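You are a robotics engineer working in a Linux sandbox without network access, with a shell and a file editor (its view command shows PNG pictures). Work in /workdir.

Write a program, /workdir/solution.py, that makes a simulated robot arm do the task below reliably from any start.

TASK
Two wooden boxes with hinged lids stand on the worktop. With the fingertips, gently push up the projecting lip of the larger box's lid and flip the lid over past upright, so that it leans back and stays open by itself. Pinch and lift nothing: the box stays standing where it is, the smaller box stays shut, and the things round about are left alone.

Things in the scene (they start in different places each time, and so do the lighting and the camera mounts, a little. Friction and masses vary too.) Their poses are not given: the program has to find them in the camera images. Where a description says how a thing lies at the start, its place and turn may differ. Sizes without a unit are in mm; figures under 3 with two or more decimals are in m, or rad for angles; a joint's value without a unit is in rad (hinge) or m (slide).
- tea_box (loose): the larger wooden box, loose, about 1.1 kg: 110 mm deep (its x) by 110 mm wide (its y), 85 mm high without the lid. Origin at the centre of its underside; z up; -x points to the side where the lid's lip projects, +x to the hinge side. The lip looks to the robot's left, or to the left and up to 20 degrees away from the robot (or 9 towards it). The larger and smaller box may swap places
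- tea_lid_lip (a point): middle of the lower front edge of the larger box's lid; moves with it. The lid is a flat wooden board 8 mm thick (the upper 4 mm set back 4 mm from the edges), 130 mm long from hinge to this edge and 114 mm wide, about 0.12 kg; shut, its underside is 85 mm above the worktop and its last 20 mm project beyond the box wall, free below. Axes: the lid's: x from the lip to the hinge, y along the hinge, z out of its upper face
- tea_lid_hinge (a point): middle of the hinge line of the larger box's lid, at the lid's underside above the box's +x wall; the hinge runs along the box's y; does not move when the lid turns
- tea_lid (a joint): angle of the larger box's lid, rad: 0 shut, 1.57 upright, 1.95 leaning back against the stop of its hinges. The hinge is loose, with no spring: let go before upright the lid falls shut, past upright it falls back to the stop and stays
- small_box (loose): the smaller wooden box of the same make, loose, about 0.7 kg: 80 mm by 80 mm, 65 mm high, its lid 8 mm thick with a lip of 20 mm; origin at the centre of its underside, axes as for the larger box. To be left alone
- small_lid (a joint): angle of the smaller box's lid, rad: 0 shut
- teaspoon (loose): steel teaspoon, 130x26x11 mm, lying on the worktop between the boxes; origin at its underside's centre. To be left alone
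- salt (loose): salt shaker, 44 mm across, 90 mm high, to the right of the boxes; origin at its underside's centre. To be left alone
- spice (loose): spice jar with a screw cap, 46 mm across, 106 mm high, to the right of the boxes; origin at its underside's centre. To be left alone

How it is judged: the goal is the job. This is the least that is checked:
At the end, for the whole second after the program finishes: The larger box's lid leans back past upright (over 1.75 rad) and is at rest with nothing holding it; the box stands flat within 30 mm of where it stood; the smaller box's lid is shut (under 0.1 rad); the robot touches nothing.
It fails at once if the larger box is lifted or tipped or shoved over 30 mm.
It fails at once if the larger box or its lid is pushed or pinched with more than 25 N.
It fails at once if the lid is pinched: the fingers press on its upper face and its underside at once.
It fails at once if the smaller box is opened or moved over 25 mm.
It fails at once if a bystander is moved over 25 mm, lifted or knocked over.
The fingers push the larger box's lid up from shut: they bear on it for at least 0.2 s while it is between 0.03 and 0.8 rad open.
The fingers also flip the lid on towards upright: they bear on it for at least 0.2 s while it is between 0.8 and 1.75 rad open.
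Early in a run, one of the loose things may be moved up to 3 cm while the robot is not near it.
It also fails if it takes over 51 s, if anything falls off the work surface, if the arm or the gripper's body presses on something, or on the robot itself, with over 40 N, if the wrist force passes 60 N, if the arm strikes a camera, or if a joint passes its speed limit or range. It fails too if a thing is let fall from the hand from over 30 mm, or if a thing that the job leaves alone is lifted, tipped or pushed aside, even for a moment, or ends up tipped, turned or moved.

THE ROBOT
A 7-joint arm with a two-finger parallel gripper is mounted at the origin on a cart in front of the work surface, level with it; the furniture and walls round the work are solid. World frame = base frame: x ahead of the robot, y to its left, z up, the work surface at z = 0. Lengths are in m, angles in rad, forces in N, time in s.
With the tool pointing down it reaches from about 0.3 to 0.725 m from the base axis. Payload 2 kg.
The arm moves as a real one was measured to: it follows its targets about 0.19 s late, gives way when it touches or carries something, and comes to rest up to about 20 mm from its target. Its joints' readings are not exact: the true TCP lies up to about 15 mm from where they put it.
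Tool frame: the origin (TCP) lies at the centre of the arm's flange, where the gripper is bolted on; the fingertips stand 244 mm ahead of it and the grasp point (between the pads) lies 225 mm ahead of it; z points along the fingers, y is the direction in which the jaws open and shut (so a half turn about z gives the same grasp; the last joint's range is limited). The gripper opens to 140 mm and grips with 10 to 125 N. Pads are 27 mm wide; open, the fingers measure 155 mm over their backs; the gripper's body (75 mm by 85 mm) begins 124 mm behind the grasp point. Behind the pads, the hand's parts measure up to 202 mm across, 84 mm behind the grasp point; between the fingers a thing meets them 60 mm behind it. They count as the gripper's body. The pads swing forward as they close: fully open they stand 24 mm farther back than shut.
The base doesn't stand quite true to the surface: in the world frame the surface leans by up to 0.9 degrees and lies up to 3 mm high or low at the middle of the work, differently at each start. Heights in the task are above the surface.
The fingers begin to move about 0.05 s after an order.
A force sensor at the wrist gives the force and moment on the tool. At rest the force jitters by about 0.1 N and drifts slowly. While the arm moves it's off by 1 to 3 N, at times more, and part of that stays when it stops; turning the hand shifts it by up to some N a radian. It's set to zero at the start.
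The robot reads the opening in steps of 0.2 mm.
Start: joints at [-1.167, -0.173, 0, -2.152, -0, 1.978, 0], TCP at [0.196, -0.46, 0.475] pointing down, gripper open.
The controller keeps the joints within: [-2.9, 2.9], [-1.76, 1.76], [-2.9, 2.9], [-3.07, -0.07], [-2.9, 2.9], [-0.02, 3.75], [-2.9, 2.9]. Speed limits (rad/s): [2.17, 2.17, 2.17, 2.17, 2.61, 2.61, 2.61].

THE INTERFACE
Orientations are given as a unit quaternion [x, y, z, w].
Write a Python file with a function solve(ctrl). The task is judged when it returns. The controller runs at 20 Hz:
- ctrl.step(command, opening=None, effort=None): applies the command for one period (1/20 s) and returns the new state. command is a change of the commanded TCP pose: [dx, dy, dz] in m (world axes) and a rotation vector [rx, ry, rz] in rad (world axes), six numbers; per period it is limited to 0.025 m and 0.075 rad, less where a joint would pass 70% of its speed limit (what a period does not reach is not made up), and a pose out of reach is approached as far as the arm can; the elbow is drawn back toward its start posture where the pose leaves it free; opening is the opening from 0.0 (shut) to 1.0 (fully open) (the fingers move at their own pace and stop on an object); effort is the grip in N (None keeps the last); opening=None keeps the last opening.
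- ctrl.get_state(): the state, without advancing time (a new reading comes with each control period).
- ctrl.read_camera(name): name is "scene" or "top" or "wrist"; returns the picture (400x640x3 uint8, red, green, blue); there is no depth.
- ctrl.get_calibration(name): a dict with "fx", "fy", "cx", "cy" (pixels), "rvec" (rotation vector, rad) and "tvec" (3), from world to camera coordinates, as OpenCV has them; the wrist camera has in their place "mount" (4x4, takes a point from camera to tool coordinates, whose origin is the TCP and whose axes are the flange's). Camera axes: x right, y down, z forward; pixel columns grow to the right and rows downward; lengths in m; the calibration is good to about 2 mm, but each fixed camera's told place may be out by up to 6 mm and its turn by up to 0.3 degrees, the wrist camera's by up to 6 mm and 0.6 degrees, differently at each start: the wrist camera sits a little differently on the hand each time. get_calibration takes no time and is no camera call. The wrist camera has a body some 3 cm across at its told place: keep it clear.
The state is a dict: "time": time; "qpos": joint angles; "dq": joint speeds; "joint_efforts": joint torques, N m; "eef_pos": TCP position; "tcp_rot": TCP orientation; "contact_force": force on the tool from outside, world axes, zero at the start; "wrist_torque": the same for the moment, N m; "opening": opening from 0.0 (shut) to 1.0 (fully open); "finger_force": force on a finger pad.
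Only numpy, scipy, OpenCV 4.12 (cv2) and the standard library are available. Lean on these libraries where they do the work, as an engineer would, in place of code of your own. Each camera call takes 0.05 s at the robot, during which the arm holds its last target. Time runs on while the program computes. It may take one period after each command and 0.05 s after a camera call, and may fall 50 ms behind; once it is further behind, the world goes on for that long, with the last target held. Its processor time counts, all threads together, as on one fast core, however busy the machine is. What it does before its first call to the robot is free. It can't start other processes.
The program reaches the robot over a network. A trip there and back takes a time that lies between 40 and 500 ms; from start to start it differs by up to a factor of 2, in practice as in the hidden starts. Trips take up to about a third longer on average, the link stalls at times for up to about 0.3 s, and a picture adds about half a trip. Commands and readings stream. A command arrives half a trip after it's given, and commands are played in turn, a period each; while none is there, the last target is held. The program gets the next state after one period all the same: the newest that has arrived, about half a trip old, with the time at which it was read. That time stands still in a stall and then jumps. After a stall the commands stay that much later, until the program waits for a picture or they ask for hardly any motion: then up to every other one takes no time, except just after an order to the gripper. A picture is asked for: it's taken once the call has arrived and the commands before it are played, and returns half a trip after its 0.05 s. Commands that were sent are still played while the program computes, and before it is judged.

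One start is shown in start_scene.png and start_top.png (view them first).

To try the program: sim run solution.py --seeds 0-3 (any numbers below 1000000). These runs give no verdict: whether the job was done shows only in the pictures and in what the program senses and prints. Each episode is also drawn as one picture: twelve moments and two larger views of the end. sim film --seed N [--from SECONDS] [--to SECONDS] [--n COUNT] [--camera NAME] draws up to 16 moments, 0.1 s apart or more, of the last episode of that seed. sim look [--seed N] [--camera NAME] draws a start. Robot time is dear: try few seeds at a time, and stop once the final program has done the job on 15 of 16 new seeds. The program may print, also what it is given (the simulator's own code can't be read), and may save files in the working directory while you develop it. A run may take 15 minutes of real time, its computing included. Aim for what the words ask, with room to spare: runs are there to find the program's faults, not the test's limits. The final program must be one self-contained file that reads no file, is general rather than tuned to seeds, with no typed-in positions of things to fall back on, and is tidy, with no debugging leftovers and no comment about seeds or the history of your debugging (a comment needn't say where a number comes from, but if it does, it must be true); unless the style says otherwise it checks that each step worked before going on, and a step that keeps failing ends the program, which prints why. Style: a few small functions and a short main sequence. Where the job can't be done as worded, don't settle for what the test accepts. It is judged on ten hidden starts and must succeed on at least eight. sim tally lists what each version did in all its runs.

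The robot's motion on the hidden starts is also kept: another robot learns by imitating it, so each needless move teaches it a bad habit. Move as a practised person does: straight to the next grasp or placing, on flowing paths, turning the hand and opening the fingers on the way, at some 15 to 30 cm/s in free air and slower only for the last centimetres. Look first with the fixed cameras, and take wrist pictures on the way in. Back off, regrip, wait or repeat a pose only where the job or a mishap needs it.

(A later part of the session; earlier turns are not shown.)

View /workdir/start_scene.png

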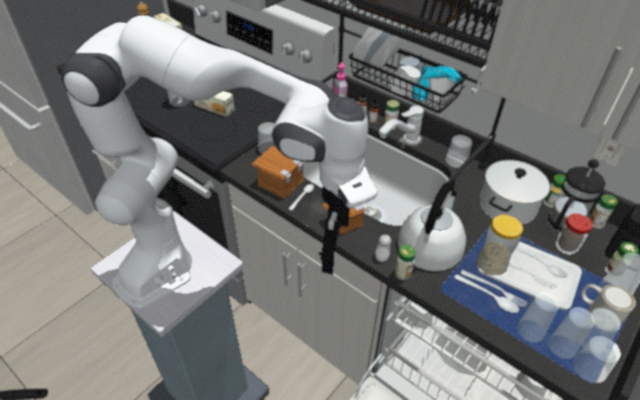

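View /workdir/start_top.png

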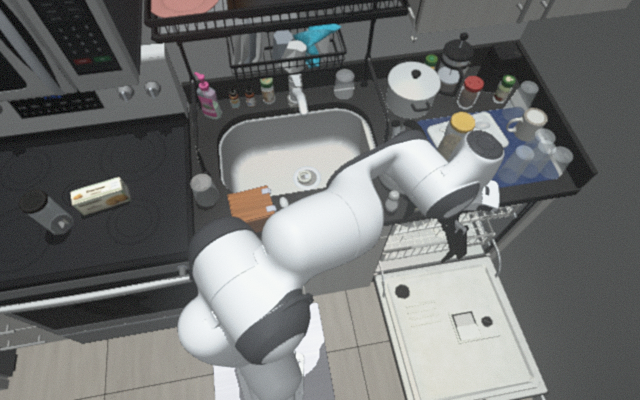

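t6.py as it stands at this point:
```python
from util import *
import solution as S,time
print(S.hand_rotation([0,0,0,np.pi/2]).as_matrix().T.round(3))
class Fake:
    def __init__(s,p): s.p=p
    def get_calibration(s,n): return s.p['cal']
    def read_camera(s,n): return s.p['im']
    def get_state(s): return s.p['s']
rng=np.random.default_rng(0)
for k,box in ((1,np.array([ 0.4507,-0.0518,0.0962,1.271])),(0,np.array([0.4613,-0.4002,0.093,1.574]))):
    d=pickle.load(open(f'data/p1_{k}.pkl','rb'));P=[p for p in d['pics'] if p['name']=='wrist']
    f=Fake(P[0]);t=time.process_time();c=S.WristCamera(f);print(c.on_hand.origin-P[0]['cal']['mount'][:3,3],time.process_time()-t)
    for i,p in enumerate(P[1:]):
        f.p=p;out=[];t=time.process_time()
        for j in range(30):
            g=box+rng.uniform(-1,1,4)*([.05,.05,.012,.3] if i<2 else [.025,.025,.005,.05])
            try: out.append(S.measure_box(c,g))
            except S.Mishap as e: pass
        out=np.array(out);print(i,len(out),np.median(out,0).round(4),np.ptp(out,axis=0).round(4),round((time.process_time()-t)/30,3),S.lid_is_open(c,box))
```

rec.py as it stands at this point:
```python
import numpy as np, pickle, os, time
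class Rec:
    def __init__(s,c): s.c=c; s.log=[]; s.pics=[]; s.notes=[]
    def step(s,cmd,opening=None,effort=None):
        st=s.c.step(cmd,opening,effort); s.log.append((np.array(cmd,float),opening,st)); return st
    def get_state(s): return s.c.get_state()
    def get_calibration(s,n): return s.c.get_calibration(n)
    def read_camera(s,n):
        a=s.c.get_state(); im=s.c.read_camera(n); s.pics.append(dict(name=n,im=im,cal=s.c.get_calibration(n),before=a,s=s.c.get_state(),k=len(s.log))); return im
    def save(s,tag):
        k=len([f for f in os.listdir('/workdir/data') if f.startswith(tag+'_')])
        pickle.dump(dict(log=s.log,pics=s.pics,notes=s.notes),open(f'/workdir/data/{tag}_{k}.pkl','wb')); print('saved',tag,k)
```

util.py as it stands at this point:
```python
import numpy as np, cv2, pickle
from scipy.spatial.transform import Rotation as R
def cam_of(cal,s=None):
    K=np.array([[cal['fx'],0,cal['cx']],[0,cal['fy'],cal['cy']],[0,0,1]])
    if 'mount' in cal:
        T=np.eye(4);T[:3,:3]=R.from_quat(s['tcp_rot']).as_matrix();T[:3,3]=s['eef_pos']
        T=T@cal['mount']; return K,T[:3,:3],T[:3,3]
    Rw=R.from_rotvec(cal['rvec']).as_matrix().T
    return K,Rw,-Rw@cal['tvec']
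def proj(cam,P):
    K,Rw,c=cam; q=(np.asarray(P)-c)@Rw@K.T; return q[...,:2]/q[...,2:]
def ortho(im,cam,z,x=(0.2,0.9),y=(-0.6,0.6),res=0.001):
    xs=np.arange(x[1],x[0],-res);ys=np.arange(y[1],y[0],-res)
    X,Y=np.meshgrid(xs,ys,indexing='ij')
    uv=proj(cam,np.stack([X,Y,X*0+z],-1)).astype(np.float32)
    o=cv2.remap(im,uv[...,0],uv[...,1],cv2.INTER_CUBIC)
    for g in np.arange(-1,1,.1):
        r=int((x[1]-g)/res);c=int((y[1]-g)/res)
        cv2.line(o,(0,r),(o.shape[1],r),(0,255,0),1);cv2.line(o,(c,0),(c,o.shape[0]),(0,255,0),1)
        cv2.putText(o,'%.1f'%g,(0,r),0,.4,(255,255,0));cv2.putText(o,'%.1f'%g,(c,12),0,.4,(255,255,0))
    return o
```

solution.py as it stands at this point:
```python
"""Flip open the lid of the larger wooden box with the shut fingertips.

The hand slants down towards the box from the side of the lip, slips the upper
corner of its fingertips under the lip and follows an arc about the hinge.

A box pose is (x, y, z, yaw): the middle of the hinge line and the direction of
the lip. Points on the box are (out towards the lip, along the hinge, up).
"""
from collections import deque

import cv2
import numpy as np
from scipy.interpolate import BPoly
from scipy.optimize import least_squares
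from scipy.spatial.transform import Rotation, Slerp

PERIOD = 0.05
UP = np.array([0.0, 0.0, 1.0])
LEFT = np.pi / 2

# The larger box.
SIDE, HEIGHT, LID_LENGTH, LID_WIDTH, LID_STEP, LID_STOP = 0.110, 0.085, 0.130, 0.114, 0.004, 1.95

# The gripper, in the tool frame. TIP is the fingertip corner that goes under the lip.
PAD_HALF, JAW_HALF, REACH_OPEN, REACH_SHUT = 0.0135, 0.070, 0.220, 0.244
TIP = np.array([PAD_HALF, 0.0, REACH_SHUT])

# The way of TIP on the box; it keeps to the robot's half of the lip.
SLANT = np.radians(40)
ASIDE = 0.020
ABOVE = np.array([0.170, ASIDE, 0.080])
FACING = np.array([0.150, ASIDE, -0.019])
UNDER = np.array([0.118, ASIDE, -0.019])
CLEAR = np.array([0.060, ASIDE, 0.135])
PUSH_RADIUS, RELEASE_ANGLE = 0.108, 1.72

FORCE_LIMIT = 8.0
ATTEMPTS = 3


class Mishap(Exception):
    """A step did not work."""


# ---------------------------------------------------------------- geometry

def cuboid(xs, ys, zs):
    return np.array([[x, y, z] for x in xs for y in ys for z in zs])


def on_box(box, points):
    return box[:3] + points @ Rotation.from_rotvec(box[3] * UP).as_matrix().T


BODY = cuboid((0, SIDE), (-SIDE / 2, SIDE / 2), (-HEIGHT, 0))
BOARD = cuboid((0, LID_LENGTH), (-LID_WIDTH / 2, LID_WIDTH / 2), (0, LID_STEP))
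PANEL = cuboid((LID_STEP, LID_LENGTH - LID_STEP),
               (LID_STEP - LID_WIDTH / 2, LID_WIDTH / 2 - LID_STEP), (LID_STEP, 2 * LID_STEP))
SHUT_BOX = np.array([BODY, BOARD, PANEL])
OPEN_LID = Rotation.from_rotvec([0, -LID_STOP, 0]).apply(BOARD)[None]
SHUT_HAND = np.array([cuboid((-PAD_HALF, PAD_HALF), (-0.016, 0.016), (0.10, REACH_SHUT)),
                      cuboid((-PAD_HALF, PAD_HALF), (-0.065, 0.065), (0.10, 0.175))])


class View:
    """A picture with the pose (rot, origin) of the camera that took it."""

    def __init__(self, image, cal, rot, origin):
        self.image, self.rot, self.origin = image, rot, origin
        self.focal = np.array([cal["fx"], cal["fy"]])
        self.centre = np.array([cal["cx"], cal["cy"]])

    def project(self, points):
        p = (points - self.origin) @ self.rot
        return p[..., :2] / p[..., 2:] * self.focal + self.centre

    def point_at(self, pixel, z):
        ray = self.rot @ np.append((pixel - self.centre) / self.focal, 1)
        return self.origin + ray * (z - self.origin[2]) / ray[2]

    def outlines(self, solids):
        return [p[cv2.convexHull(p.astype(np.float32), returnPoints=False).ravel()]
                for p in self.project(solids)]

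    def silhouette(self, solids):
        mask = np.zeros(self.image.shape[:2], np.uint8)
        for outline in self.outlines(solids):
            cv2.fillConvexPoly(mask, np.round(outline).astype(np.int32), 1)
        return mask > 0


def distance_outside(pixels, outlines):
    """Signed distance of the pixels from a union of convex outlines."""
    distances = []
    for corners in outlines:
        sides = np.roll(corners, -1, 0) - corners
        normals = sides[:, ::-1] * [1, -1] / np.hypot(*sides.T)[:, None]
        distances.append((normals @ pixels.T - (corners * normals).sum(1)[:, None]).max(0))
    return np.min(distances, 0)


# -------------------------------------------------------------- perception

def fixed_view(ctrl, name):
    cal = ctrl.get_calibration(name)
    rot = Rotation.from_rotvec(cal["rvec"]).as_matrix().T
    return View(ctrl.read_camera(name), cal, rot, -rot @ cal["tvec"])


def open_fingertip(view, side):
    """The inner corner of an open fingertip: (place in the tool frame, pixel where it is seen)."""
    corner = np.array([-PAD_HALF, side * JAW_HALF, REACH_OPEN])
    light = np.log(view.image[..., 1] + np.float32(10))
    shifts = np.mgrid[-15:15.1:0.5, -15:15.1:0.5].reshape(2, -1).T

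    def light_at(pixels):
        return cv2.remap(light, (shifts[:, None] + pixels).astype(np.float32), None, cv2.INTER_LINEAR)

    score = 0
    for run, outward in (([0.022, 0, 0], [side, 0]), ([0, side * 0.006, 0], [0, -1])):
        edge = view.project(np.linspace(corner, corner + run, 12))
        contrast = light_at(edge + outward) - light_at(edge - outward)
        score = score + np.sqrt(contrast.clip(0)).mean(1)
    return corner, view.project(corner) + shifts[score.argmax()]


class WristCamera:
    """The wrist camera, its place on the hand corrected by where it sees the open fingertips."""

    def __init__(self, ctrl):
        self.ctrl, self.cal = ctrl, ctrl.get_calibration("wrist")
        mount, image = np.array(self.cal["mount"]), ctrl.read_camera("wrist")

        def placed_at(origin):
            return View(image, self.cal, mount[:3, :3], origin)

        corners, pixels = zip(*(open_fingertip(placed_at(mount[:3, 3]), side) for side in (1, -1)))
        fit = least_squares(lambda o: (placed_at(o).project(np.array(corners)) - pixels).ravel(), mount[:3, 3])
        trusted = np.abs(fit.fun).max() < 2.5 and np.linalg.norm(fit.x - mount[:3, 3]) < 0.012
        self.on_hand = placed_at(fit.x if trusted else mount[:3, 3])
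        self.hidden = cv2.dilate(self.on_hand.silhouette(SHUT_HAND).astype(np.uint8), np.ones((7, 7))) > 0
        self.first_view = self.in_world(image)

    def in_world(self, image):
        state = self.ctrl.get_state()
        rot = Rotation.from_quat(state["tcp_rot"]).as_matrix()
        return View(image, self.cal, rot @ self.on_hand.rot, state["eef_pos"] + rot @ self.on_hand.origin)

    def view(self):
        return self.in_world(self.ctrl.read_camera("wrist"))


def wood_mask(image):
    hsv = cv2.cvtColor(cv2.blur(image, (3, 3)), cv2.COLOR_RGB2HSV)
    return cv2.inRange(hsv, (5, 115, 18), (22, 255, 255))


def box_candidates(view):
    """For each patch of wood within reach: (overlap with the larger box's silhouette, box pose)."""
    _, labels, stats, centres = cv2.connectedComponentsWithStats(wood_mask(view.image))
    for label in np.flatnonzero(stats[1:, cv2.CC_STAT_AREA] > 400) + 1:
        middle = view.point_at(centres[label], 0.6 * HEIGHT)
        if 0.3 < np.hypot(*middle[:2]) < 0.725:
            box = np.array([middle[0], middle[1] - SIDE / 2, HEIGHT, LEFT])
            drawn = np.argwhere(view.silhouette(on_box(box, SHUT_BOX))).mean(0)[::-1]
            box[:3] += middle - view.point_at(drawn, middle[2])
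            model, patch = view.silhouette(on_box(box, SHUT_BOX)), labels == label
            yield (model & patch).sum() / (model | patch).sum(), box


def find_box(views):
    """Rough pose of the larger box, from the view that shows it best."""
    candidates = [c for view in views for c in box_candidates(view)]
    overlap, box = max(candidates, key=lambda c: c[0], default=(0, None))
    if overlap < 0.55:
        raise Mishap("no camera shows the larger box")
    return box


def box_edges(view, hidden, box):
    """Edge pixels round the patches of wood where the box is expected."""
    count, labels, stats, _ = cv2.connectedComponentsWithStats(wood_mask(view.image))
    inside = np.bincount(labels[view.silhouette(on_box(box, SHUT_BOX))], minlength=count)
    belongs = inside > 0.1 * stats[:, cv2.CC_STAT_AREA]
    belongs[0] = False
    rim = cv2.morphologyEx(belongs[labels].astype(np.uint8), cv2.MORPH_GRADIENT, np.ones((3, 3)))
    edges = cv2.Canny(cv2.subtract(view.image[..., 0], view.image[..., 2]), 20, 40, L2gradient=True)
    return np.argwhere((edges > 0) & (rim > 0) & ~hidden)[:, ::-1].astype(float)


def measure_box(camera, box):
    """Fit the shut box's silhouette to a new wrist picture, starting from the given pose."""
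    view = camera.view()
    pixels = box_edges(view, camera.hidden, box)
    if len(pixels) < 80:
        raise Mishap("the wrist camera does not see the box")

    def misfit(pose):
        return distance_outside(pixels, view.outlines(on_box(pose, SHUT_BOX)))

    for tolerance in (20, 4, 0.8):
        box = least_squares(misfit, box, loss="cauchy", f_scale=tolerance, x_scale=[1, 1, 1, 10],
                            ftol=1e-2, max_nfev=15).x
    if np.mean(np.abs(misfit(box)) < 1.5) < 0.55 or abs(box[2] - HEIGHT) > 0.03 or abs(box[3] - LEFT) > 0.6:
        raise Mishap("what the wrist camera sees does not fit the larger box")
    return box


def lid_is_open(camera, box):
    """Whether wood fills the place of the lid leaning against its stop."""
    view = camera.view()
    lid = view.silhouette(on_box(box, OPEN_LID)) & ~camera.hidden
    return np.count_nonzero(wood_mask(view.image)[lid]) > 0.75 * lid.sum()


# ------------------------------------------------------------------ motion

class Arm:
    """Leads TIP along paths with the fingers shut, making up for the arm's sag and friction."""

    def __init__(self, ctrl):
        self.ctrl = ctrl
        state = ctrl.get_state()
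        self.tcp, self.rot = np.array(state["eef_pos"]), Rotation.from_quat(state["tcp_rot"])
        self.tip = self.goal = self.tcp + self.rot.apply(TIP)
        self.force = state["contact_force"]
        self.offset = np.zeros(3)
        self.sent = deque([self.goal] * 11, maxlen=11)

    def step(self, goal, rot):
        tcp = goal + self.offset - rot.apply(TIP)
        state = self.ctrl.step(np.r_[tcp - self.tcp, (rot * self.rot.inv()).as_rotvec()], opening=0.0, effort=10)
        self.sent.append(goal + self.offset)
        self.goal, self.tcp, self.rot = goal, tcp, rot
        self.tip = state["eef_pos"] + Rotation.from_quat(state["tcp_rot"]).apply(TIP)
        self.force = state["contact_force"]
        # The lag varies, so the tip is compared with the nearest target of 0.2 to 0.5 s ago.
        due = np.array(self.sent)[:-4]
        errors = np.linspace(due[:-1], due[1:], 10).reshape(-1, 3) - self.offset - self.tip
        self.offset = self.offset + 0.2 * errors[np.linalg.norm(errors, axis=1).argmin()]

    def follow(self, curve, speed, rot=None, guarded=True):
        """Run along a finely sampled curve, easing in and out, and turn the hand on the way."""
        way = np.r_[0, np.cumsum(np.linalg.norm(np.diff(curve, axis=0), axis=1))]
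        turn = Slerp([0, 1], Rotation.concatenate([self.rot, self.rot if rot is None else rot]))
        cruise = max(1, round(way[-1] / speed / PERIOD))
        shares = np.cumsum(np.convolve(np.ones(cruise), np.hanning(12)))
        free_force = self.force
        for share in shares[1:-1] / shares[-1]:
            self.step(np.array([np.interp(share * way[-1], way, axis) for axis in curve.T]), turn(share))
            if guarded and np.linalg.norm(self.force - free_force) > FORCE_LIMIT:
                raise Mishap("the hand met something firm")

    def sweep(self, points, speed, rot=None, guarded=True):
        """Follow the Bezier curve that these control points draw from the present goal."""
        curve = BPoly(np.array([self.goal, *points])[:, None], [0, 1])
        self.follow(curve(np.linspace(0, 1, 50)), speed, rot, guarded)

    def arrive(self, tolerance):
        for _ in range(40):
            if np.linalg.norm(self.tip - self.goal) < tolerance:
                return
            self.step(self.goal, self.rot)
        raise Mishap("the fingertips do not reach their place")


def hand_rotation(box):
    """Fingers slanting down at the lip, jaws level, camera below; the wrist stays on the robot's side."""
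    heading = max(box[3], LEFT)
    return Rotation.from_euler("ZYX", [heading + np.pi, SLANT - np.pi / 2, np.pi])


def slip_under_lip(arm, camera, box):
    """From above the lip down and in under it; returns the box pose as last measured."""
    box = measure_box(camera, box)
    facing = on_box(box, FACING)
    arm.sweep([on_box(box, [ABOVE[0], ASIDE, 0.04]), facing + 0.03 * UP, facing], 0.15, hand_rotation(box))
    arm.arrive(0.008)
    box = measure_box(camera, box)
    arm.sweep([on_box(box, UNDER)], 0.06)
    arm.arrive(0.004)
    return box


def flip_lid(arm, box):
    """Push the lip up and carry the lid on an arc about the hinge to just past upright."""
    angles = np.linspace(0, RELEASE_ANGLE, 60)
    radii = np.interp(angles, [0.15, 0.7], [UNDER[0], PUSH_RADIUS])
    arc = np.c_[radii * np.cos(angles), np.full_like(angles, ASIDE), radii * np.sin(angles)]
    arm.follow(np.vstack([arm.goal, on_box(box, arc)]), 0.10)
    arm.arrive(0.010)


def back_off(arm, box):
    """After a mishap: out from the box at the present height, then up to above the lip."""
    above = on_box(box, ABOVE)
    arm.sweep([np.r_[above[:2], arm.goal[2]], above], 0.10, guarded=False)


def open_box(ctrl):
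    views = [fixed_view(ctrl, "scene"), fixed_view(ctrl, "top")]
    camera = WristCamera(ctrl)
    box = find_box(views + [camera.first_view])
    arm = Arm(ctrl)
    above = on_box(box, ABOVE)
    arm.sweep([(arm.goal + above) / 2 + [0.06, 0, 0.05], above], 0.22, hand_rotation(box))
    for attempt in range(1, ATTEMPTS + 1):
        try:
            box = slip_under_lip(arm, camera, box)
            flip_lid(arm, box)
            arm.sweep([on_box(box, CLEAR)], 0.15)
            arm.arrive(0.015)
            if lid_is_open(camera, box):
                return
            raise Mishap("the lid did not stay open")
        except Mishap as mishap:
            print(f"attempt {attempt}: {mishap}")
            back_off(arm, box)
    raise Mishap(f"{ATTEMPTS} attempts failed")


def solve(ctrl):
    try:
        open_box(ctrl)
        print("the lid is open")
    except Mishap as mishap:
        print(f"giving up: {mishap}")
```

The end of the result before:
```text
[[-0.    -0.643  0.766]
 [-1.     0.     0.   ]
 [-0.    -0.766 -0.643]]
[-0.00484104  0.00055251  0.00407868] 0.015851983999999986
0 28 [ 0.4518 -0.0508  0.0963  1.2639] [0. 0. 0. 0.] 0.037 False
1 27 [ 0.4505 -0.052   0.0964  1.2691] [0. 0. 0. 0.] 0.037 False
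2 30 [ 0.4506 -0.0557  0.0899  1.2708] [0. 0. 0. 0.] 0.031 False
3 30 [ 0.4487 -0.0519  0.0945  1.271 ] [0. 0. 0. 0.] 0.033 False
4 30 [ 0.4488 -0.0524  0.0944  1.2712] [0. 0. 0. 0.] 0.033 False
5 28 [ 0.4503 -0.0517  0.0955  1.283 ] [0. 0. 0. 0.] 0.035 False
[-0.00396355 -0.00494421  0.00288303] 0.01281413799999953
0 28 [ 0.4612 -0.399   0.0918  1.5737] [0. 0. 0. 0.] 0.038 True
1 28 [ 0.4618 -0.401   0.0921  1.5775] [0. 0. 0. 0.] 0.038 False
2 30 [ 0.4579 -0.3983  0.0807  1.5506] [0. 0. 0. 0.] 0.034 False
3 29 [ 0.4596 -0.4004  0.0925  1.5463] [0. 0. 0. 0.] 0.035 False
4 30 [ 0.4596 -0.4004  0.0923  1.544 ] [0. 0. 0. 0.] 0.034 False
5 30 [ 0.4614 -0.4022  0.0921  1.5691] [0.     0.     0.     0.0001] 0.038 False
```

```bash
cd /workdir; python3 - <<'E'
s=open('solution.py').read()
s=s.replace('''    for tolerance in (20, 4, 0.8):
''','''    shift = least_squares(lambda xy: misfit(np.r_[xy, box[2:]]), box[:2], ftol=1e-2, max_nfev=15)
    box = np.r_[shift.x, box[2:]]
    for tolerance in (4, 0.8):
''')
s=s.replace('''    lid = view.silhouette(on_box(box, OPEN_LID)) & ~camera.hidden
    return np.count_nonzero(wood_mask(view.image)[lid]) > 0.75 * lid.sum()''','''    lid = view.silhouette(on_box(box, OPEN_LID)) & ~view.silhouette(on_box(box, SHUT_BOX)) & ~camera.hidden
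    return np.count_nonzero(wood_mask(view.image)[lid]) > 0.75 * lid.sum()''')
open('solution.py','w').write(s)
E
sed -i 's/range(30)/range(100)/; s#/30,3#/100,3#' t6.py; python3 t6.py
```

```text
[[-0.    -0.643  0.766]
 [-1.     0.     0.   ]
 [-0.    -0.766 -0.643]]
[-0.00484104  0.00055251  0.00407868] 0.025820029000000133
0 100 [ 0.4518 -0.0508  0.0963  1.2639] [0. 0. 0. 0.] 0.057 False
1 100 [ 0.4505 -0.052   0.0964  1.2691] [0. 0. 0. 0.] 0.041 False
2 100 [ 0.4506 -0.0557  0.0899  1.2708] [0. 0. 0. 0.] 0.032 False
3 100 [ 0.4487 -0.0519  0.0945  1.271 ] [0. 0. 0. 0.] 0.033 False
4 100 [ 0.4488 -0.0524  0.0944  1.2712] [0. 0. 0. 0.] 0.036 False
5 99 [ 0.4503 -0.0517  0.0955  1.283 ] [0.     0.     0.     0.0001] 0.035 False
[-0.00396355 -0.00494421  0.00288303] 0.013608631000000315
0 100 [ 0.4612 -0.399   0.0918  1.5737] [0. 0. 0. 0.] 0.041 False
1 100 [ 0.4618 -0.401   0.0921  1.5775] [0. 0. 0. 0.] 0.039 False
2 100 [ 0.4579 -0.3983  0.0807  1.5506] [0. 0. 0. 0.] 0.036 False
3 100 [ 0.4596 -0.4004  0.0925  1.5463] [0. 0. 0. 0.] 0.032 False
4 100 [ 0.4596 -0.4004  0.0923  1.544 ] [0. 0. 0. 0.] 0.034 False
5 100 [ 0.4614 -0.4022  0.0921  1.5691] [0.     0.     0.     0.0001] 0.035 False
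```

```bash
cd /workdir; cat > dev.py <<'E'
import sys; sys.path.insert(0,'/workdir')
import numpy as np, importlib
import solution as S
from rec import Rec
def solve(c):
    importlib.reload(S)
    ctrl=Rec(c); boxes=[]
    mb,fb,st=S.measure_box,S.find_box,S.Arm.step
    def measure(cam,box):
        b=mb(cam,box);boxes.append(b);print('  t=%.2f box'%c.get_state()['time'],b.round(4));ctrl.notes.append(('box',len(ctrl.log),b));return b
    def find(v):
        b=fb(v);print('  rough',b.round(3),sorted([round(float(x[0]),2) for w in v for x in S.box_candidates(w)])[::-1] if False else '');return b
    def step(a,g,r):
        st(a,g,r);ctrl.notes.append(('step',len(ctrl.log),g,a.tip,a.offset,a.force,ctrl.log[-1][2]['time']))
    S.measure_box,S.find_box,S.Arm.step=measure,find,step
    try: S.solve(ctrl)
    finally: ctrl.save('d')
E
cat > ana.py <<'E'
from util import *
import sys,solution as S
def load(k):
    d=pickle.load(open(f'data/d_{k}.pkl','rb'));B=[n for n in d['notes'] if n[0]=='box'];box=B[-1][2]
    Rb=R.from_rotvec([0,0,box[3]]).as_matrix();st=[n for n in d['notes'] if n[0]=='step']
    return d,B,np.array([n[6] for n in st]),(np.array([n[2] for n in st])-box[:3])@Rb*1e3,(np.array([n[3] for n in st])-box[:3])@Rb*1e3,np.array([n[4] for n in st])@Rb*1e3,np.array([n[5] for n in st])@Rb
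if __name__=='__main__':
  for k in sys.argv[1:]:
    d,B,t,g,m,o,f=load(k);print('run',k,[p['k'] for p in d['pics']])
    for i in range(B[0][1]-10,len(t),2):print(i,'%.2f'%t[i],g[i].round(0),m[i].round(1),'r%.0f a%.2f'%(np.hypot(m[i,0],m[i,2]),np.arctan2(m[i,2],m[i,0])),o[i].round(1),f[i].round(1))
E
sim run dev.py --seeds 0-1; python3 ana.py 0 1
```

```text
seed 0: ran (12.64 s)
  peaks (forces smoothed over 0.04 s; joint_speed as a share of its limit): {'wrist_N': 1.87, 'joint_speed': 0.58}
  printed:
      rough [ 0.463 -0.033  0.085  1.571] 
      t=4.11 box [ 0.4521 -0.0502  0.0955  1.2625]
      t=5.74 box [ 0.4488 -0.0507  0.0937  1.2711]
    the lid is open
    saved d 1
seed 1: ran (11.04 s)
  peaks (forces smoothed over 0.04 s; joint_speed as a share of its limit): {'wrist_N': 2.72, 'joint_speed': 0.62}
  printed:
      rough [ 0.448 -0.406  0.085  1.571] 
      t=2.83 box [ 0.4634 -0.4009  0.0918  1.5673]
      t=4.35 box [ 0.4604 -0.3987  0.0908  1.569 ]
    the lid is open
    saved d 0
seed 0 drawn, picture: /workdir/pics/film_6_0.png
seed 1 drawn, picture: /workdir/pics/film_6_1.png
2 run
run 0 [0, 0, 0, 40, 66, 168]
30 2.16 [124.  53.  98.] [ 91.7  88.2 119.7] r151 a0.92 [4.4 2.4 0.8] [ 1.4 -0.1  0.3]
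32 2.25 [140.  44.  89.] [108.6  76.8 112.7] r157 a0.80 [2.6 0.7 0.3] [ 1.8 -0.7  0.6]
34 2.36 [153.  37.  80.] [126.6  65.5 103.3] r163 a0.68 [ 0.9 -1.  -0.1] [ 1.4 -0.1  1.8]
36 2.46 [160.  34.  76.] [141.7  57.6  92.5] r169 a0.58 [-0.7 -3.3  0.1] [1.3 0.8 0.6]
38 2.56 [162.  33.  74.] [155.5  48.5  81.6] r176 a0.48 [-1.8 -5.2  0.6] [ 2.9  0.2 -0.2]
40 2.88 [162.  33.  74.] [169.6  31.9  66.6] r182 a0.37 [-3.7 -4.8  2.5] [2.4 0.4 0.2]
42 2.98 [163.  32.  73.] [166.7  30.7  68.3] r180 a0.39 [-4.6 -3.6  4.1] [1.5 1.  0.7]
44 3.08 [163.  30.  67.] [164.5  30.1  69.6] r179 a0.40 [-4.6 -3.3  4.6] [1.4 0.7 1. ]
46 3.17 [163.  26.  57.] [163.2  29.9  70.8] r178 a0.41 [-4.3 -3.1  4.7] [1.6 0.3 0.9]
48 3.27 [161.  22.  43.] [162.1  29.8  71.6] r177 a0.42 [-4.1 -2.7  4.6] [1.6 0.4 1.2]
50 3.38 [158.  19.  29.] [161.1  29.6  69.9] r176 a0.41 [-3.7 -2.4  4.6] [1.6 1.1 1.8]
52 3.48 [154.  18.  15.] [160.4  29.3  62.1] r172 a0.37 [-3.1 -3.   4.8] [2.  0.2 1.4]
54 3.58 [150.  17.   1.] [159.3  28.3  51.5] r167 a0.31 [-2.4 -4.3  5.2] [2.1 0.4 1. ]
56 3.68 [148.  17. -10.] [156.9  26.2  36. ] r161 a0.23 [-1.9 -5.6  5.4] [1.8 0.6 0.1]
58 3.77 [148.  17. -16.] [154.9  24.9  21.4] r156 a0.14 [-2.  -6.8  5.5] [2.  0.4 0.5]
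60 3.88 [148.  17. -18.] [152.9  23.8   6.8] r153 a0.04 [-2.6 -7.8  5.9] [1.6 0.8 0.1]
62 3.98 [148.  17. -18.] [150.9  22.6  -3.9] r151 a-0.03 [-3.1 -8.5  6.2] [ 1.4  1.1 -0.3]
64 4.08 [148.  17. -18.] [149.3  21.  -10. ] r150 a-0.07 [-3.1 -8.7  6.3] [ 1.6  0.5 -0. ]
66 4.40 [148.  17. -18.] [147.4  16.2  -9.9] r148 a-0.07 [-2.6 -7.8  6.1] [1.7 0.9 0.8]
68 4.50 [147.  17. -18.] [147.3  15.8  -9.6] r148 a-0.07 [-2.1 -6.8  4. ] [1.6 0.7 0.9]
70 4.61 [145.  17. -18.] [147.3  15.7  -9.6] r148 a-0.06 [-2.2 -7.1  1.8] [1.5 0.8 0.4]
72 4.71 [140.  18. -18.] [147.3  15.7  -9.7] r148 a-0.07 [-2.3 -7.3  0.4] [1.1 0.8 0.6]
74 4.81 [134.  18. -18.] [147.4  15.3 -10.3] r148 a-0.07 [-2.4 -7.3 -0.3] [1.9 0.7 1.1]
76 4.90 [129.  19. -19.] [146.3  14.7 -11.6] r147 a-0.08 [-2.2 -7.1 -0.3] [2.  0.7 1.2]
78 5.00 [123.  19. -19.] [142.6  14.4 -13. ] r143 a-0.09 [-1.5 -6.2 -0.6] [1.5 0.9 1.1]
80 5.10 [120.  20. -19.] [136.7  14.4 -13.8] r137 a-0.10 [-1.1 -5.4 -1.7] [2.2 0.3 0.7]
82 5.20 [118.  20. -19.] [130.3  14.7 -14. ] r131 a-0.11 [-0.9 -4.8 -2.7] [1.7 0.4 0.9]
84 5.30 [118.  20. -19.] [125.   15.6 -14.3] r126 a-0.11 [-0.7 -4.3 -3.4] [1.1 0.6 1.1]
86 5.41 [118.  20. -19.] [121.4  16.7 -15.2] r122 a-0.12 [-0.6 -4.1 -3.7] [1.  0.7 0.9]
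88 5.51 [118.  20. -19.] [120.1  17.6 -16.2] r121 a-0.13 [-0.7 -4.1 -3.7] [1.3 0.6 1. ]
90 5.60 [118.  20. -19.] [120.1  18.1 -17. ] r121 a-0.14 [-0.9 -4.1 -3.5] [1.7 0.9 0.9]
92 5.70 [118.  20. -18.] [120.4  18.2 -17.7] r122 a-0.15 [-1.6 -3.9 -3.4] [1.5 0.7 0.8]
94 5.81 [118.  20. -14.] [120.4  18.2 -17.9] r122 a-0.15 [-2.2 -3.5 -3.7] [1.5 0.9 1. ]
96 5.90 [118.  20.  -6.] [120.2  18.2 -17.9] r121 a-0.15 [-2.5 -3.1 -3.9] [1.6 0.8 1. ]
98 6.00 [118.  20.   3.] [120.1  18.3 -17.8] r121 a-0.15 [-2.7 -2.9 -4. ] [1.6 1.2 1. ]
100 6.10 [117.  20.  13.] [118.7  18.3 -16.4] r120 a-0.14 [-2.6 -2.7 -4. ] [2.  0.9 0.4]
102 6.20 [115.  20.  23.] [116.2  17.  -11.2] r117 a-0.10 [-1.8 -2.  -3.9] [ 4.2  2.  -0.3]
104 6.30 [111.  20.  32.] [114.7  14.7  -3. ] r115 a-0.03 [-1.  -0.8 -3.9] [ 3.1  1.6 -0.5]
106 6.41 [106.  20.  41.] [112.3  12.9   8.9] r113 a0.08 [ 0.2  0.9 -3.9] [3.  1.3 0.7]
108 6.51 [101.  20.  50.] [109.6  12.4  20.4] r111 a0.18 [ 1.3  2.4 -3.7] [1.8 0.6 0.3]
110 6.61 [95. 20. 57.] [106.4  12.5  31.1] r111 a0.28 [ 2.1  3.5 -3.6] [ 1.7  0.4 -0.2]
112 6.71 [88. 20. 65.] [102.9  12.9  40.7] r111 a0.38 [ 2.5  4.7 -3.7] [1.1 0.9 1. ]
114 6.80 [81. 20. 72.] [99.6 13.9 48.6] r111 a0.45 [ 2.6  5.7 -3.9] [ 2.2  0.1 -0.3]
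116 6.90 [74. 20. 79.] [95.4 15.3 56.3] r111 a0.53 [ 2.6  6.3 -4. ] [ 2.1 -0.   0.1]
118 7.01 [66. 20. 85.] [89.6 16.8 64.2] r110 a0.62 [ 2.4  6.6 -4.2] [2.1 0.3 0.6]
120 7.10 [58. 20. 91.] [83.7 18.3 70.4] r109 a0.70 [ 2.3  6.7 -4.4] [2.4 0.5 0.8]
122 7.20 [49. 20. 96.] [76.7 20.2 76.7] r108 a0.79 [ 2.3  6.3 -4.5] [2.2 0.4 0.6]
124 7.30 [ 40.  20. 100.] [69.3 23.2 81.9] r107 a0.87 [ 2.5  5.4 -4.1] [1.5 0.3 0.2]
126 7.40 [ 31.  20. 103.] [62.  26.4 86.3] r106 a0.95 [ 2.8  3.8 -3.7] [1.6 0.1 0.7]
128 7.51 [ 21.  20. 106.] [55.1 28.8 90.6] r106 a1.02 [ 3.   1.8 -3.4] [1.7 0.7 1.1]
130 7.61 [ 11.  20. 107.] [48.4 29.6 94.4] r106 a1.10 [ 3.1  0.1 -3.2] [2.4 0.6 0.3]
132 7.70 [  1.  20. 108.] [41.  29.5 97.7] r106 a1.17 [ 3.3 -1.1 -3. ] [2.1 0.4 0.9]
134 7.81 [ -7.  20. 108.] [ 30.2  30.  101.9] r106 a1.28 [ 3.6 -2.4 -2.9] [2.3 0.5 1.1]
136 7.90 [-13.  20. 107.] [ 20.3  30.5 104.9] r107 a1.38 [ 4.  -4.1 -2.9] [1.7 0.7 1. ]
138 8.00 [-16.  20. 107.] [  9.9  30.4 106.1] r107 a1.48 [ 4.4 -5.8 -2.6] [1.8 0.7 1.5]
140 8.10 [-16.  20. 107.] [  0.8  29.8 105.9] r106 a1.56 [ 4.6 -7.4 -2.1] [1.3 0.9 1.3]
142 8.21 [-16.  20. 107.] [ -5.9  28.6 104.8] r105 a1.63 [ 4.7 -8.3 -1.4] [1.5 0.7 0.5]
144 8.30 [-16.  20. 107.] [ -8.4  27.  104.1] r104 a1.65 [ 4.7 -8.5 -0.7] [1.1 1.  1.1]
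146 8.40 [-16.  20. 107.] [ -8.6  24.3 104.1] r104 a1.65 [ 3.1 -8.2 -0.3] [1.4 0.5 1. ]
148 8.51 [-14.  20. 107.] [ -7.8  21.3 104.8] r105 a1.64 [ 0.8 -8.  -0.3] [1.4 0.5 1. ]
150 8.60 [ -9.  20. 110.] [ -7.3  19.6 105.4] r106 a1.64 [-0.9 -8.1 -0.1] [2.  0.8 0.7]
152 8.70 [  2.  20. 113.] [ -7.4  19.1 106. ] r106 a1.64 [-2.  -8.  -0.1] [1.5 0.8 0.9]
154 8.81 [ 15.  20. 118.] [ -7.4  18.7 106.2] r107 a1.64 [-2.7 -7.7 -0.2] [1.6 0.9 0.9]
156 8.91 [ 29.  20. 123.] [ -6.4  17.2 107.4] r108 a1.63 [-3.1 -7.1  0.1] [ 0.4  1.7 -0.4]
158 9.00 [ 42.  20. 128.] [ -2.4  13.6 111.9] r112 a1.59 [-3.1 -5.5 -0.1] [0.3 0.7 0.1]
160 9.10 [ 53.  20. 132.] [  6.8  10.2 119.2] r119 a1.51 [-2.7 -3.1 -1.3] [0.1 0.7 0.7]
162 9.20 [ 58.  20. 134.] [ 20.6   7.5 125.3] r127 a1.41 [-2.2 -0.5 -2.4] [ 1.5 -0.1  1.6]
164 9.30 [ 60.  20. 135.] [ 35.8   6.3 129.3] r134 a1.30 [-2.2  2.  -2.8] [ 2.3 -0.1  1.3]
166 9.41 [ 60.  20. 135.] [ 49.7   6.7 131. ] r140 a1.21 [-2.8  4.  -2.1] [2.6 0.4 0.7]
run 1 [0, 0, 0, 69, 98, 205]
59 3.48 [129.  56.  83.] [65.6 56.2 94. ] r115 a0.96 [ 0.3 -4.4  3.9] [-0.7 -0.7 -2. ]
61 3.58 [150.  58.  78.] [88.  56.  87.6] r124 a0.78 [ 0.6 -4.7  5.2] [-1.  -0.9 -2.5]
63 3.67 [166.  59.  74.] [110.2  54.8  83.7] r138 a0.65 [ 0.6 -4.4  5.9] [-1.1 -0.6 -2.2]
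65 3.77 [175.  60.  72.] [132.6  55.   81.2] r155 a0.55 [ 0.7 -3.8  5.7] [-1.1 -1.5 -1.6]
67 3.88 [177.  60.  71.] [152.7  56.4  79.8] r172 a0.48 [ 0.5 -3.5  4.8] [ 0.3 -1.5 -1.4]
69 4.16 [177.  60.  71.] [177.3  57.6  74.6] r192 a0.40 [-0.1 -3.   4.1] [-0.8 -1.3 -2. ]
71 4.26 [177.  59.  70.] [176.8  56.7  74. ] r192 a0.40 [-0.3 -2.1  3.9] [-1.  -1.7 -1.9]
73 4.36 [176.  54.  67.] [176.1  56.3  73.4] r191 a0.39 [-0.4 -1.4  4. ] [-0.9 -1.2 -2.3]
75 4.46 [174.  45.  59.] [175.8  56.7  72. ] r190 a0.39 [-0.3 -1.   4.6] [-0.8 -1.2 -1.8]
77 4.56 [171.  34.  49.] [175.   56.7  70.1] r189 a0.38 [ 0.5 -0.9  4.2] [-0.4 -0.9 -1.6]
79 4.66 [166.  26.  37.] [172.6  55.   67.8] r185 a0.37 [ 1.5 -1.   4.1] [-1.1 -0.6 -1.3]
81 4.76 [161.  20.  24.] [169.6  49.6  62.7] r181 a0.35 [ 2.8 -1.3  4.1] [-1.2 -0.8 -1. ]
83 4.86 [156.  17.  10.] [166.3  41.1  53.1] r175 a0.31 [ 4.  -1.9  4.5] [-1.2 -1.5 -1.3]
85 4.96 [153.  16.  -4.] [162.1  32.8  40.6] r167 a0.25 [ 4.9 -2.8  4.8] [-1.2 -1.4 -1.3]
87 5.07 [152.  16. -13.] [158.   25.8  25.9] r160 a0.16 [ 5.4 -3.7  5.1] [-1.7 -2.  -2.2]
89 5.17 [152.  16. -17.] [155.4  21.9  12.5] r156 a0.08 [ 5.4 -4.5  5.1] [-2.4 -1.4 -2.2]
91 5.26 [152.  16. -17.] [153.8  20.2   2. ] r154 a0.01 [ 5.1 -4.9  5.4] [-1.6 -1.8 -2.1]
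93 5.36 [152.  16. -17.] [152.5  19.2  -5.4] r153 a-0.04 [ 5.  -5.3  5.3] [-0.9 -1.1 -2.2]
95 5.46 [152.  16. -17.] [151.6  18.4  -8.6] r152 a-0.06 [ 5.1 -5.3  5.4] [-1.5 -1.1 -2. ]
97 5.56 [152.  16. -17.] [151.2  18.1  -9.8] r152 a-0.06 [ 5.4 -5.4  4.7] [-1.2 -1.5 -1.7]
99 5.84 [151.  16. -17.] [152.5  18.9 -11.2] r153 a-0.07 [ 5.1 -6.   3.1] [-1.1 -1.5 -1.8]
101 5.94 [150.  16. -17.] [152.7  19.  -11.3] r153 a-0.07 [ 4.8 -6.7  1.7] [-1.  -1.4 -1.8]
103 6.04 [146.  16. -17.] [152.9  19.3 -11.9] r153 a-0.08 [ 4.5 -7.3  1.1] [-1.  -1.3 -1.6]
105 6.14 [141.  17. -18.] [152.9  19.3 -12.8] r153 a-0.08 [ 4.3 -7.9  1. ] [-0.8 -1.1 -1.8]
107 6.24 [135.  18. -18.] [152.3  18.4 -13.7] r153 a-0.09 [ 4.3 -8.1  1. ] [-0.6 -0.9 -1.9]
109 6.34 [129.  19. -18.] [150.   16.8 -14.5] r151 a-0.10 [ 4.6 -7.9  0.7] [-0.3 -1.1 -1.7]
111 6.44 [123.  19. -19.] [145.1  15.1 -15.5] r146 a-0.11 [ 4.6 -7.2  0.2] [-0.6 -0.9 -2. ]
113 6.54 [120.  20. -19.] [138.6  13.6 -16.6] r140 a-0.12 [ 4.7 -6.3 -0. ] [-1.3 -1.  -1.7]
115 6.64 [118.  20. -19.] [132.1  12.6 -17.6] r133 a-0.13 [ 4.8 -5.   0.1] [-1.1 -1.6 -1.6]
117 6.74 [118.  20. -19.] [126.7  12.7 -18.2] r128 a-0.14 [ 5.  -3.9  0.2] [-1.3 -1.3 -1.8]
119 6.84 [118.  20. -19.] [123.4  13.8 -18.6] r125 a-0.15 [ 5.1 -3.3  0.3] [-1.3 -1.3 -2. ]
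121 6.94 [118.  20. -19.] [122.2  15.4 -18.6] r124 a-0.15 [ 5.1 -3.3  0.3] [-1.  -1.1 -1.7]
123 7.04 [118.  20. -19.] [122.4  16.9 -18.3] r124 a-0.15 [ 4.3 -3.5  0. ] [-1.1 -1.1 -1.8]
125 7.14 [118.  20. -19.] [122.9  17.8 -18.1] r124 a-0.15 [ 2.9 -3.5 -0.3] [-0.8 -0.9 -1.4]
127 7.24 [118.  20. -19.] [123.1  18.1 -18. ] r124 a-0.15 [ 1.8 -3.3 -0.5] [-0.6 -1.2 -1.8]
129 7.34 [118.  20. -19.] [122.5  17.8 -18.1] r124 a-0.15 [ 1.2 -2.7 -0.6] [-1.  -1.4 -1.8]
131 7.44 [118.  20. -19.] [121.2  17.5 -18.3] r123 a-0.15 [ 1.2 -2.1 -0.6] [-1.  -1.2 -2. ]
133 7.54 [118.  20. -19.] [119.8  17.3 -18.6] r121 a-0.15 [ 1.2 -1.7 -0.6] [-0.4 -1.5 -1.8]
135 7.64 [118.  20. -18.] [118.7  17.5 -18.8] r120 a-0.16 [ 1.2 -1.4 -0.6] [-0.7 -1.6 -1.9]
137 7.74 [118.  20. -14.] [118.3  18.  -18.8] r120 a-0.16 [ 1.3 -1.3 -0.7] [-0.6 -1.5 -1.9]
139 7.84 [118.  20.  -6.] [118.4  18.3 -18.5] r120 a-0.15 [ 1.2 -1.3 -0.8] [-0.6 -1.6 -2. ]
141 7.94 [118.  20.   3.] [118.8  18.1 -17. ] r120 a-0.14 [ 1.  -0.9 -1. ] [-0.8 -1.2 -2.3]
143 8.05 [117.  20.  13.] [119.7  16.4 -12.8] r120 a-0.11 [ 0.5  0.1 -1. ] [-0.6 -1.1 -2.7]
145 8.14 [115.  20.  23.] [120.8  14.   -6.9] r121 a-0.06 [-0.1  1.5 -1. ] [-1.1 -0.8 -2.3]
147 8.24 [111.  20.  32.] [121.9  12.    0.5] r122 a0.00 [-1.   3.3 -1. ] [-1.  -1.1 -2.2]
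149 8.34 [106.  20.  41.] [121.5  11.7   9.4] r122 a0.08 [-1.7  4.7 -1.3] [-1.2 -1.1 -1.7]
151 8.45 [101.  20.  50.] [119.2  11.9  20.4] r121 a0.17 [-2.   5.9 -1.5] [-0.1 -1.2 -1.9]
153 8.54 [95. 20. 57.] [116.5  12.1  29.9] r120 a0.25 [-2.5  7.1 -2. ] [ 0.5 -1.8 -2.1]
155 8.65 [88. 20. 65.] [111.4  13.3  40.4] r118 a0.35 [-3.1  8.1 -2.6] [-0.8 -1.8 -2.2]
157 8.74 [81. 20. 72.] [105.7  14.7  48.4] r116 a0.43 [-3.5  8.9 -3. ] [ 0.2 -1.9 -1.6]
159 8.84 [74. 20. 79.] [98.4 16.5 56.3] r113 a0.52 [-3.6  9.2 -3.1] [-0.1 -1.3 -1.9]
161 8.95 [66. 20. 85.] [89.2 18.8 64.3] r110 a0.62 [-3.5  9.1 -2.9] [-1.3 -0.6 -2.1]
163 9.04 [58. 20. 91.] [81.5 20.5 71. ] r108 a0.72 [-3.4  8.7 -2.9] [-0.8 -1.4 -1.8]
165 9.14 [49. 20. 96.] [73.3 22.  78.2] r107 a0.82 [-3.2  8.2 -2.8] [-0.3 -1.9 -1.7]
167 9.25 [ 40.  20. 100.] [64.2 23.4 85.8] r107 a0.93 [-3.1  7.4 -2.7] [-0.6 -1.6 -1.7]
169 9.34 [ 31.  20. 103.] [55.9 24.7 91.7] r107 a1.02 [-3.1  6.4 -2.6] [-0.2 -2.1 -2.1]
171 9.44 [ 21.  20. 106.] [46.3 26.2 97.6] r108 a1.13 [-3.1  5.  -2.7] [-0.5 -0.9 -1.2]
173 9.54 [ 11.  20. 107.] [ 36.6  26.9 102.3] r109 a1.23 [-3.   3.7 -2.9] [-0.8 -1.4 -2.4]
175 9.64 [  1.  20. 108.] [ 26.9  26.8 105.7] r109 a1.32 [-3.   2.3 -3.2] [-1.9 -2.2 -1.2]
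177 9.75 [ -7.  20. 108.] [ 17.7  26.4 107.4] r109 a1.41 [-2.9  1.1 -3.3] [-1.2 -1.1 -1.8]
179 9.84 [-13.  20. 107.] [  9.4  25.5 108.6] r109 a1.48 [-2.8  0.2 -3.5] [-0.6 -1.2 -1.1]
181 9.94 [-16.  20. 107.] [ -0.2  24.2 109.3] r109 a1.57 [-2.7 -0.3 -3.8] [-0.8 -1.  -1.9]
183 10.04 [-16.  20. 107.] [ -9.4  23.1 109.2] r110 a1.66 [-2.6 -0.8 -4.1] [-0.9 -0.9 -1.8]
185 10.14 [-15.  20. 107.] [-16.3  22.5 108.2] r109 a1.72 [-2.4 -1.3 -4.4] [-1.  -1.4 -1.9]
187 10.24 [-12.  20. 108.] [-19.8  22.2 107. ] r109 a1.75 [-1.3 -1.8 -4.3] [-1.4 -1.1 -1.7]
189 10.34 [ -4.  20. 111.] [-20.7  21.9 106.2] r108 a1.76 [-0.2 -2.1 -4. ] [-1.4 -1.3 -1.7]
191 10.44 [  8.  20. 116.] [-20.2  21.8 105.7] r108 a1.76 [ 0.5 -2.2 -3.6] [-0.8 -1.1 -1.6]
193 10.54 [ 22.  20. 121.] [-18.2  21.5 105.3] r107 a1.74 [ 0.5 -2.3 -3.2] [-1.8 -1.3 -2.1]
195 10.64 [ 36.  20. 126.] [-10.9  19.  106.1] r107 a1.67 [ 0.4 -2.  -2.6] [-3.  -2.3 -2.2]
197 10.74 [ 48.  20. 131.] [  1.3  17.8 108.6] r109 a1.56 [ 0.1 -1.2 -1.6] [-2.1 -1.8 -1.8]
199 10.84 [ 56.  20. 134.] [ 16.6  18.6 113. ] r114 a1.42 [-0.3 -1.  -0.5] [-1.6 -1.1 -2.3]
201 10.94 [ 59.  20. 135.] [ 32.1  19.6 118.7] r123 a1.31 [-0.6 -1.2  0.4] [-1.  -1.4 -2.2]
203 11.04 [ 60.  20. 135.] [ 45.1  19.9 124.6] r133 a1.22 [-0.9 -1.5  0.9] [-0.7 -1.3 -1.5]
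```

View /workdir/pics/film_6_0.png

```bash
cd /workdir; sim film --seed 1 --from 4.8 --to 9.3 --n 16 --camera top; sim film --seed 1 --from 5.3 --to 6.8 --n 16 --camera wrist
```

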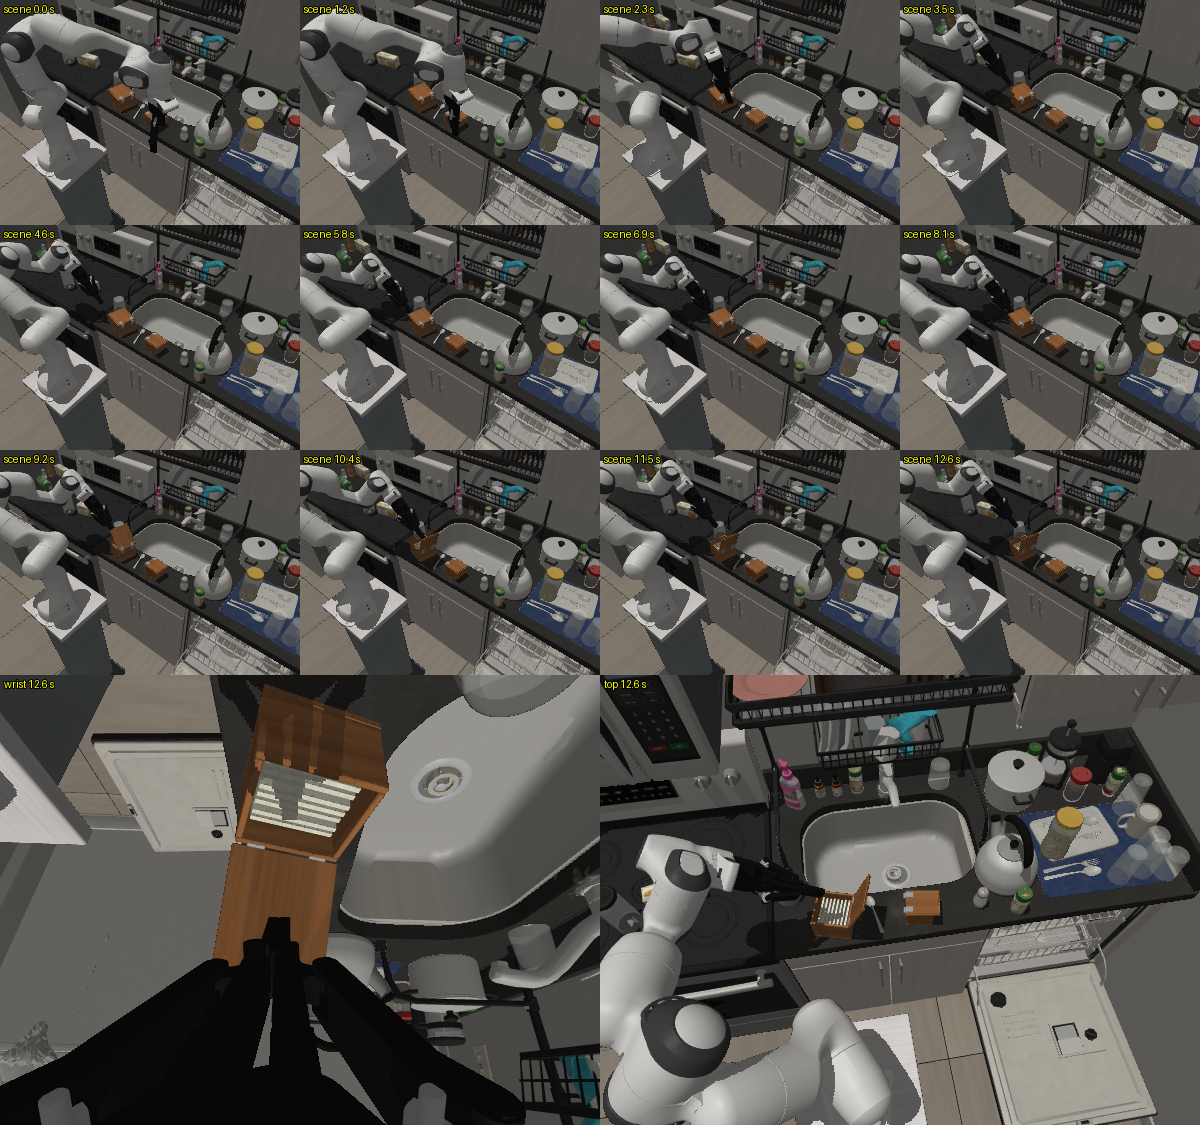

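```text
picture: /workdir/pics/part_0_1.png
picture: /workdir/pics/part_1_1.png
```

View /workdir/pics/part_0_1.png

View /workdir/pics/part_1_1.png

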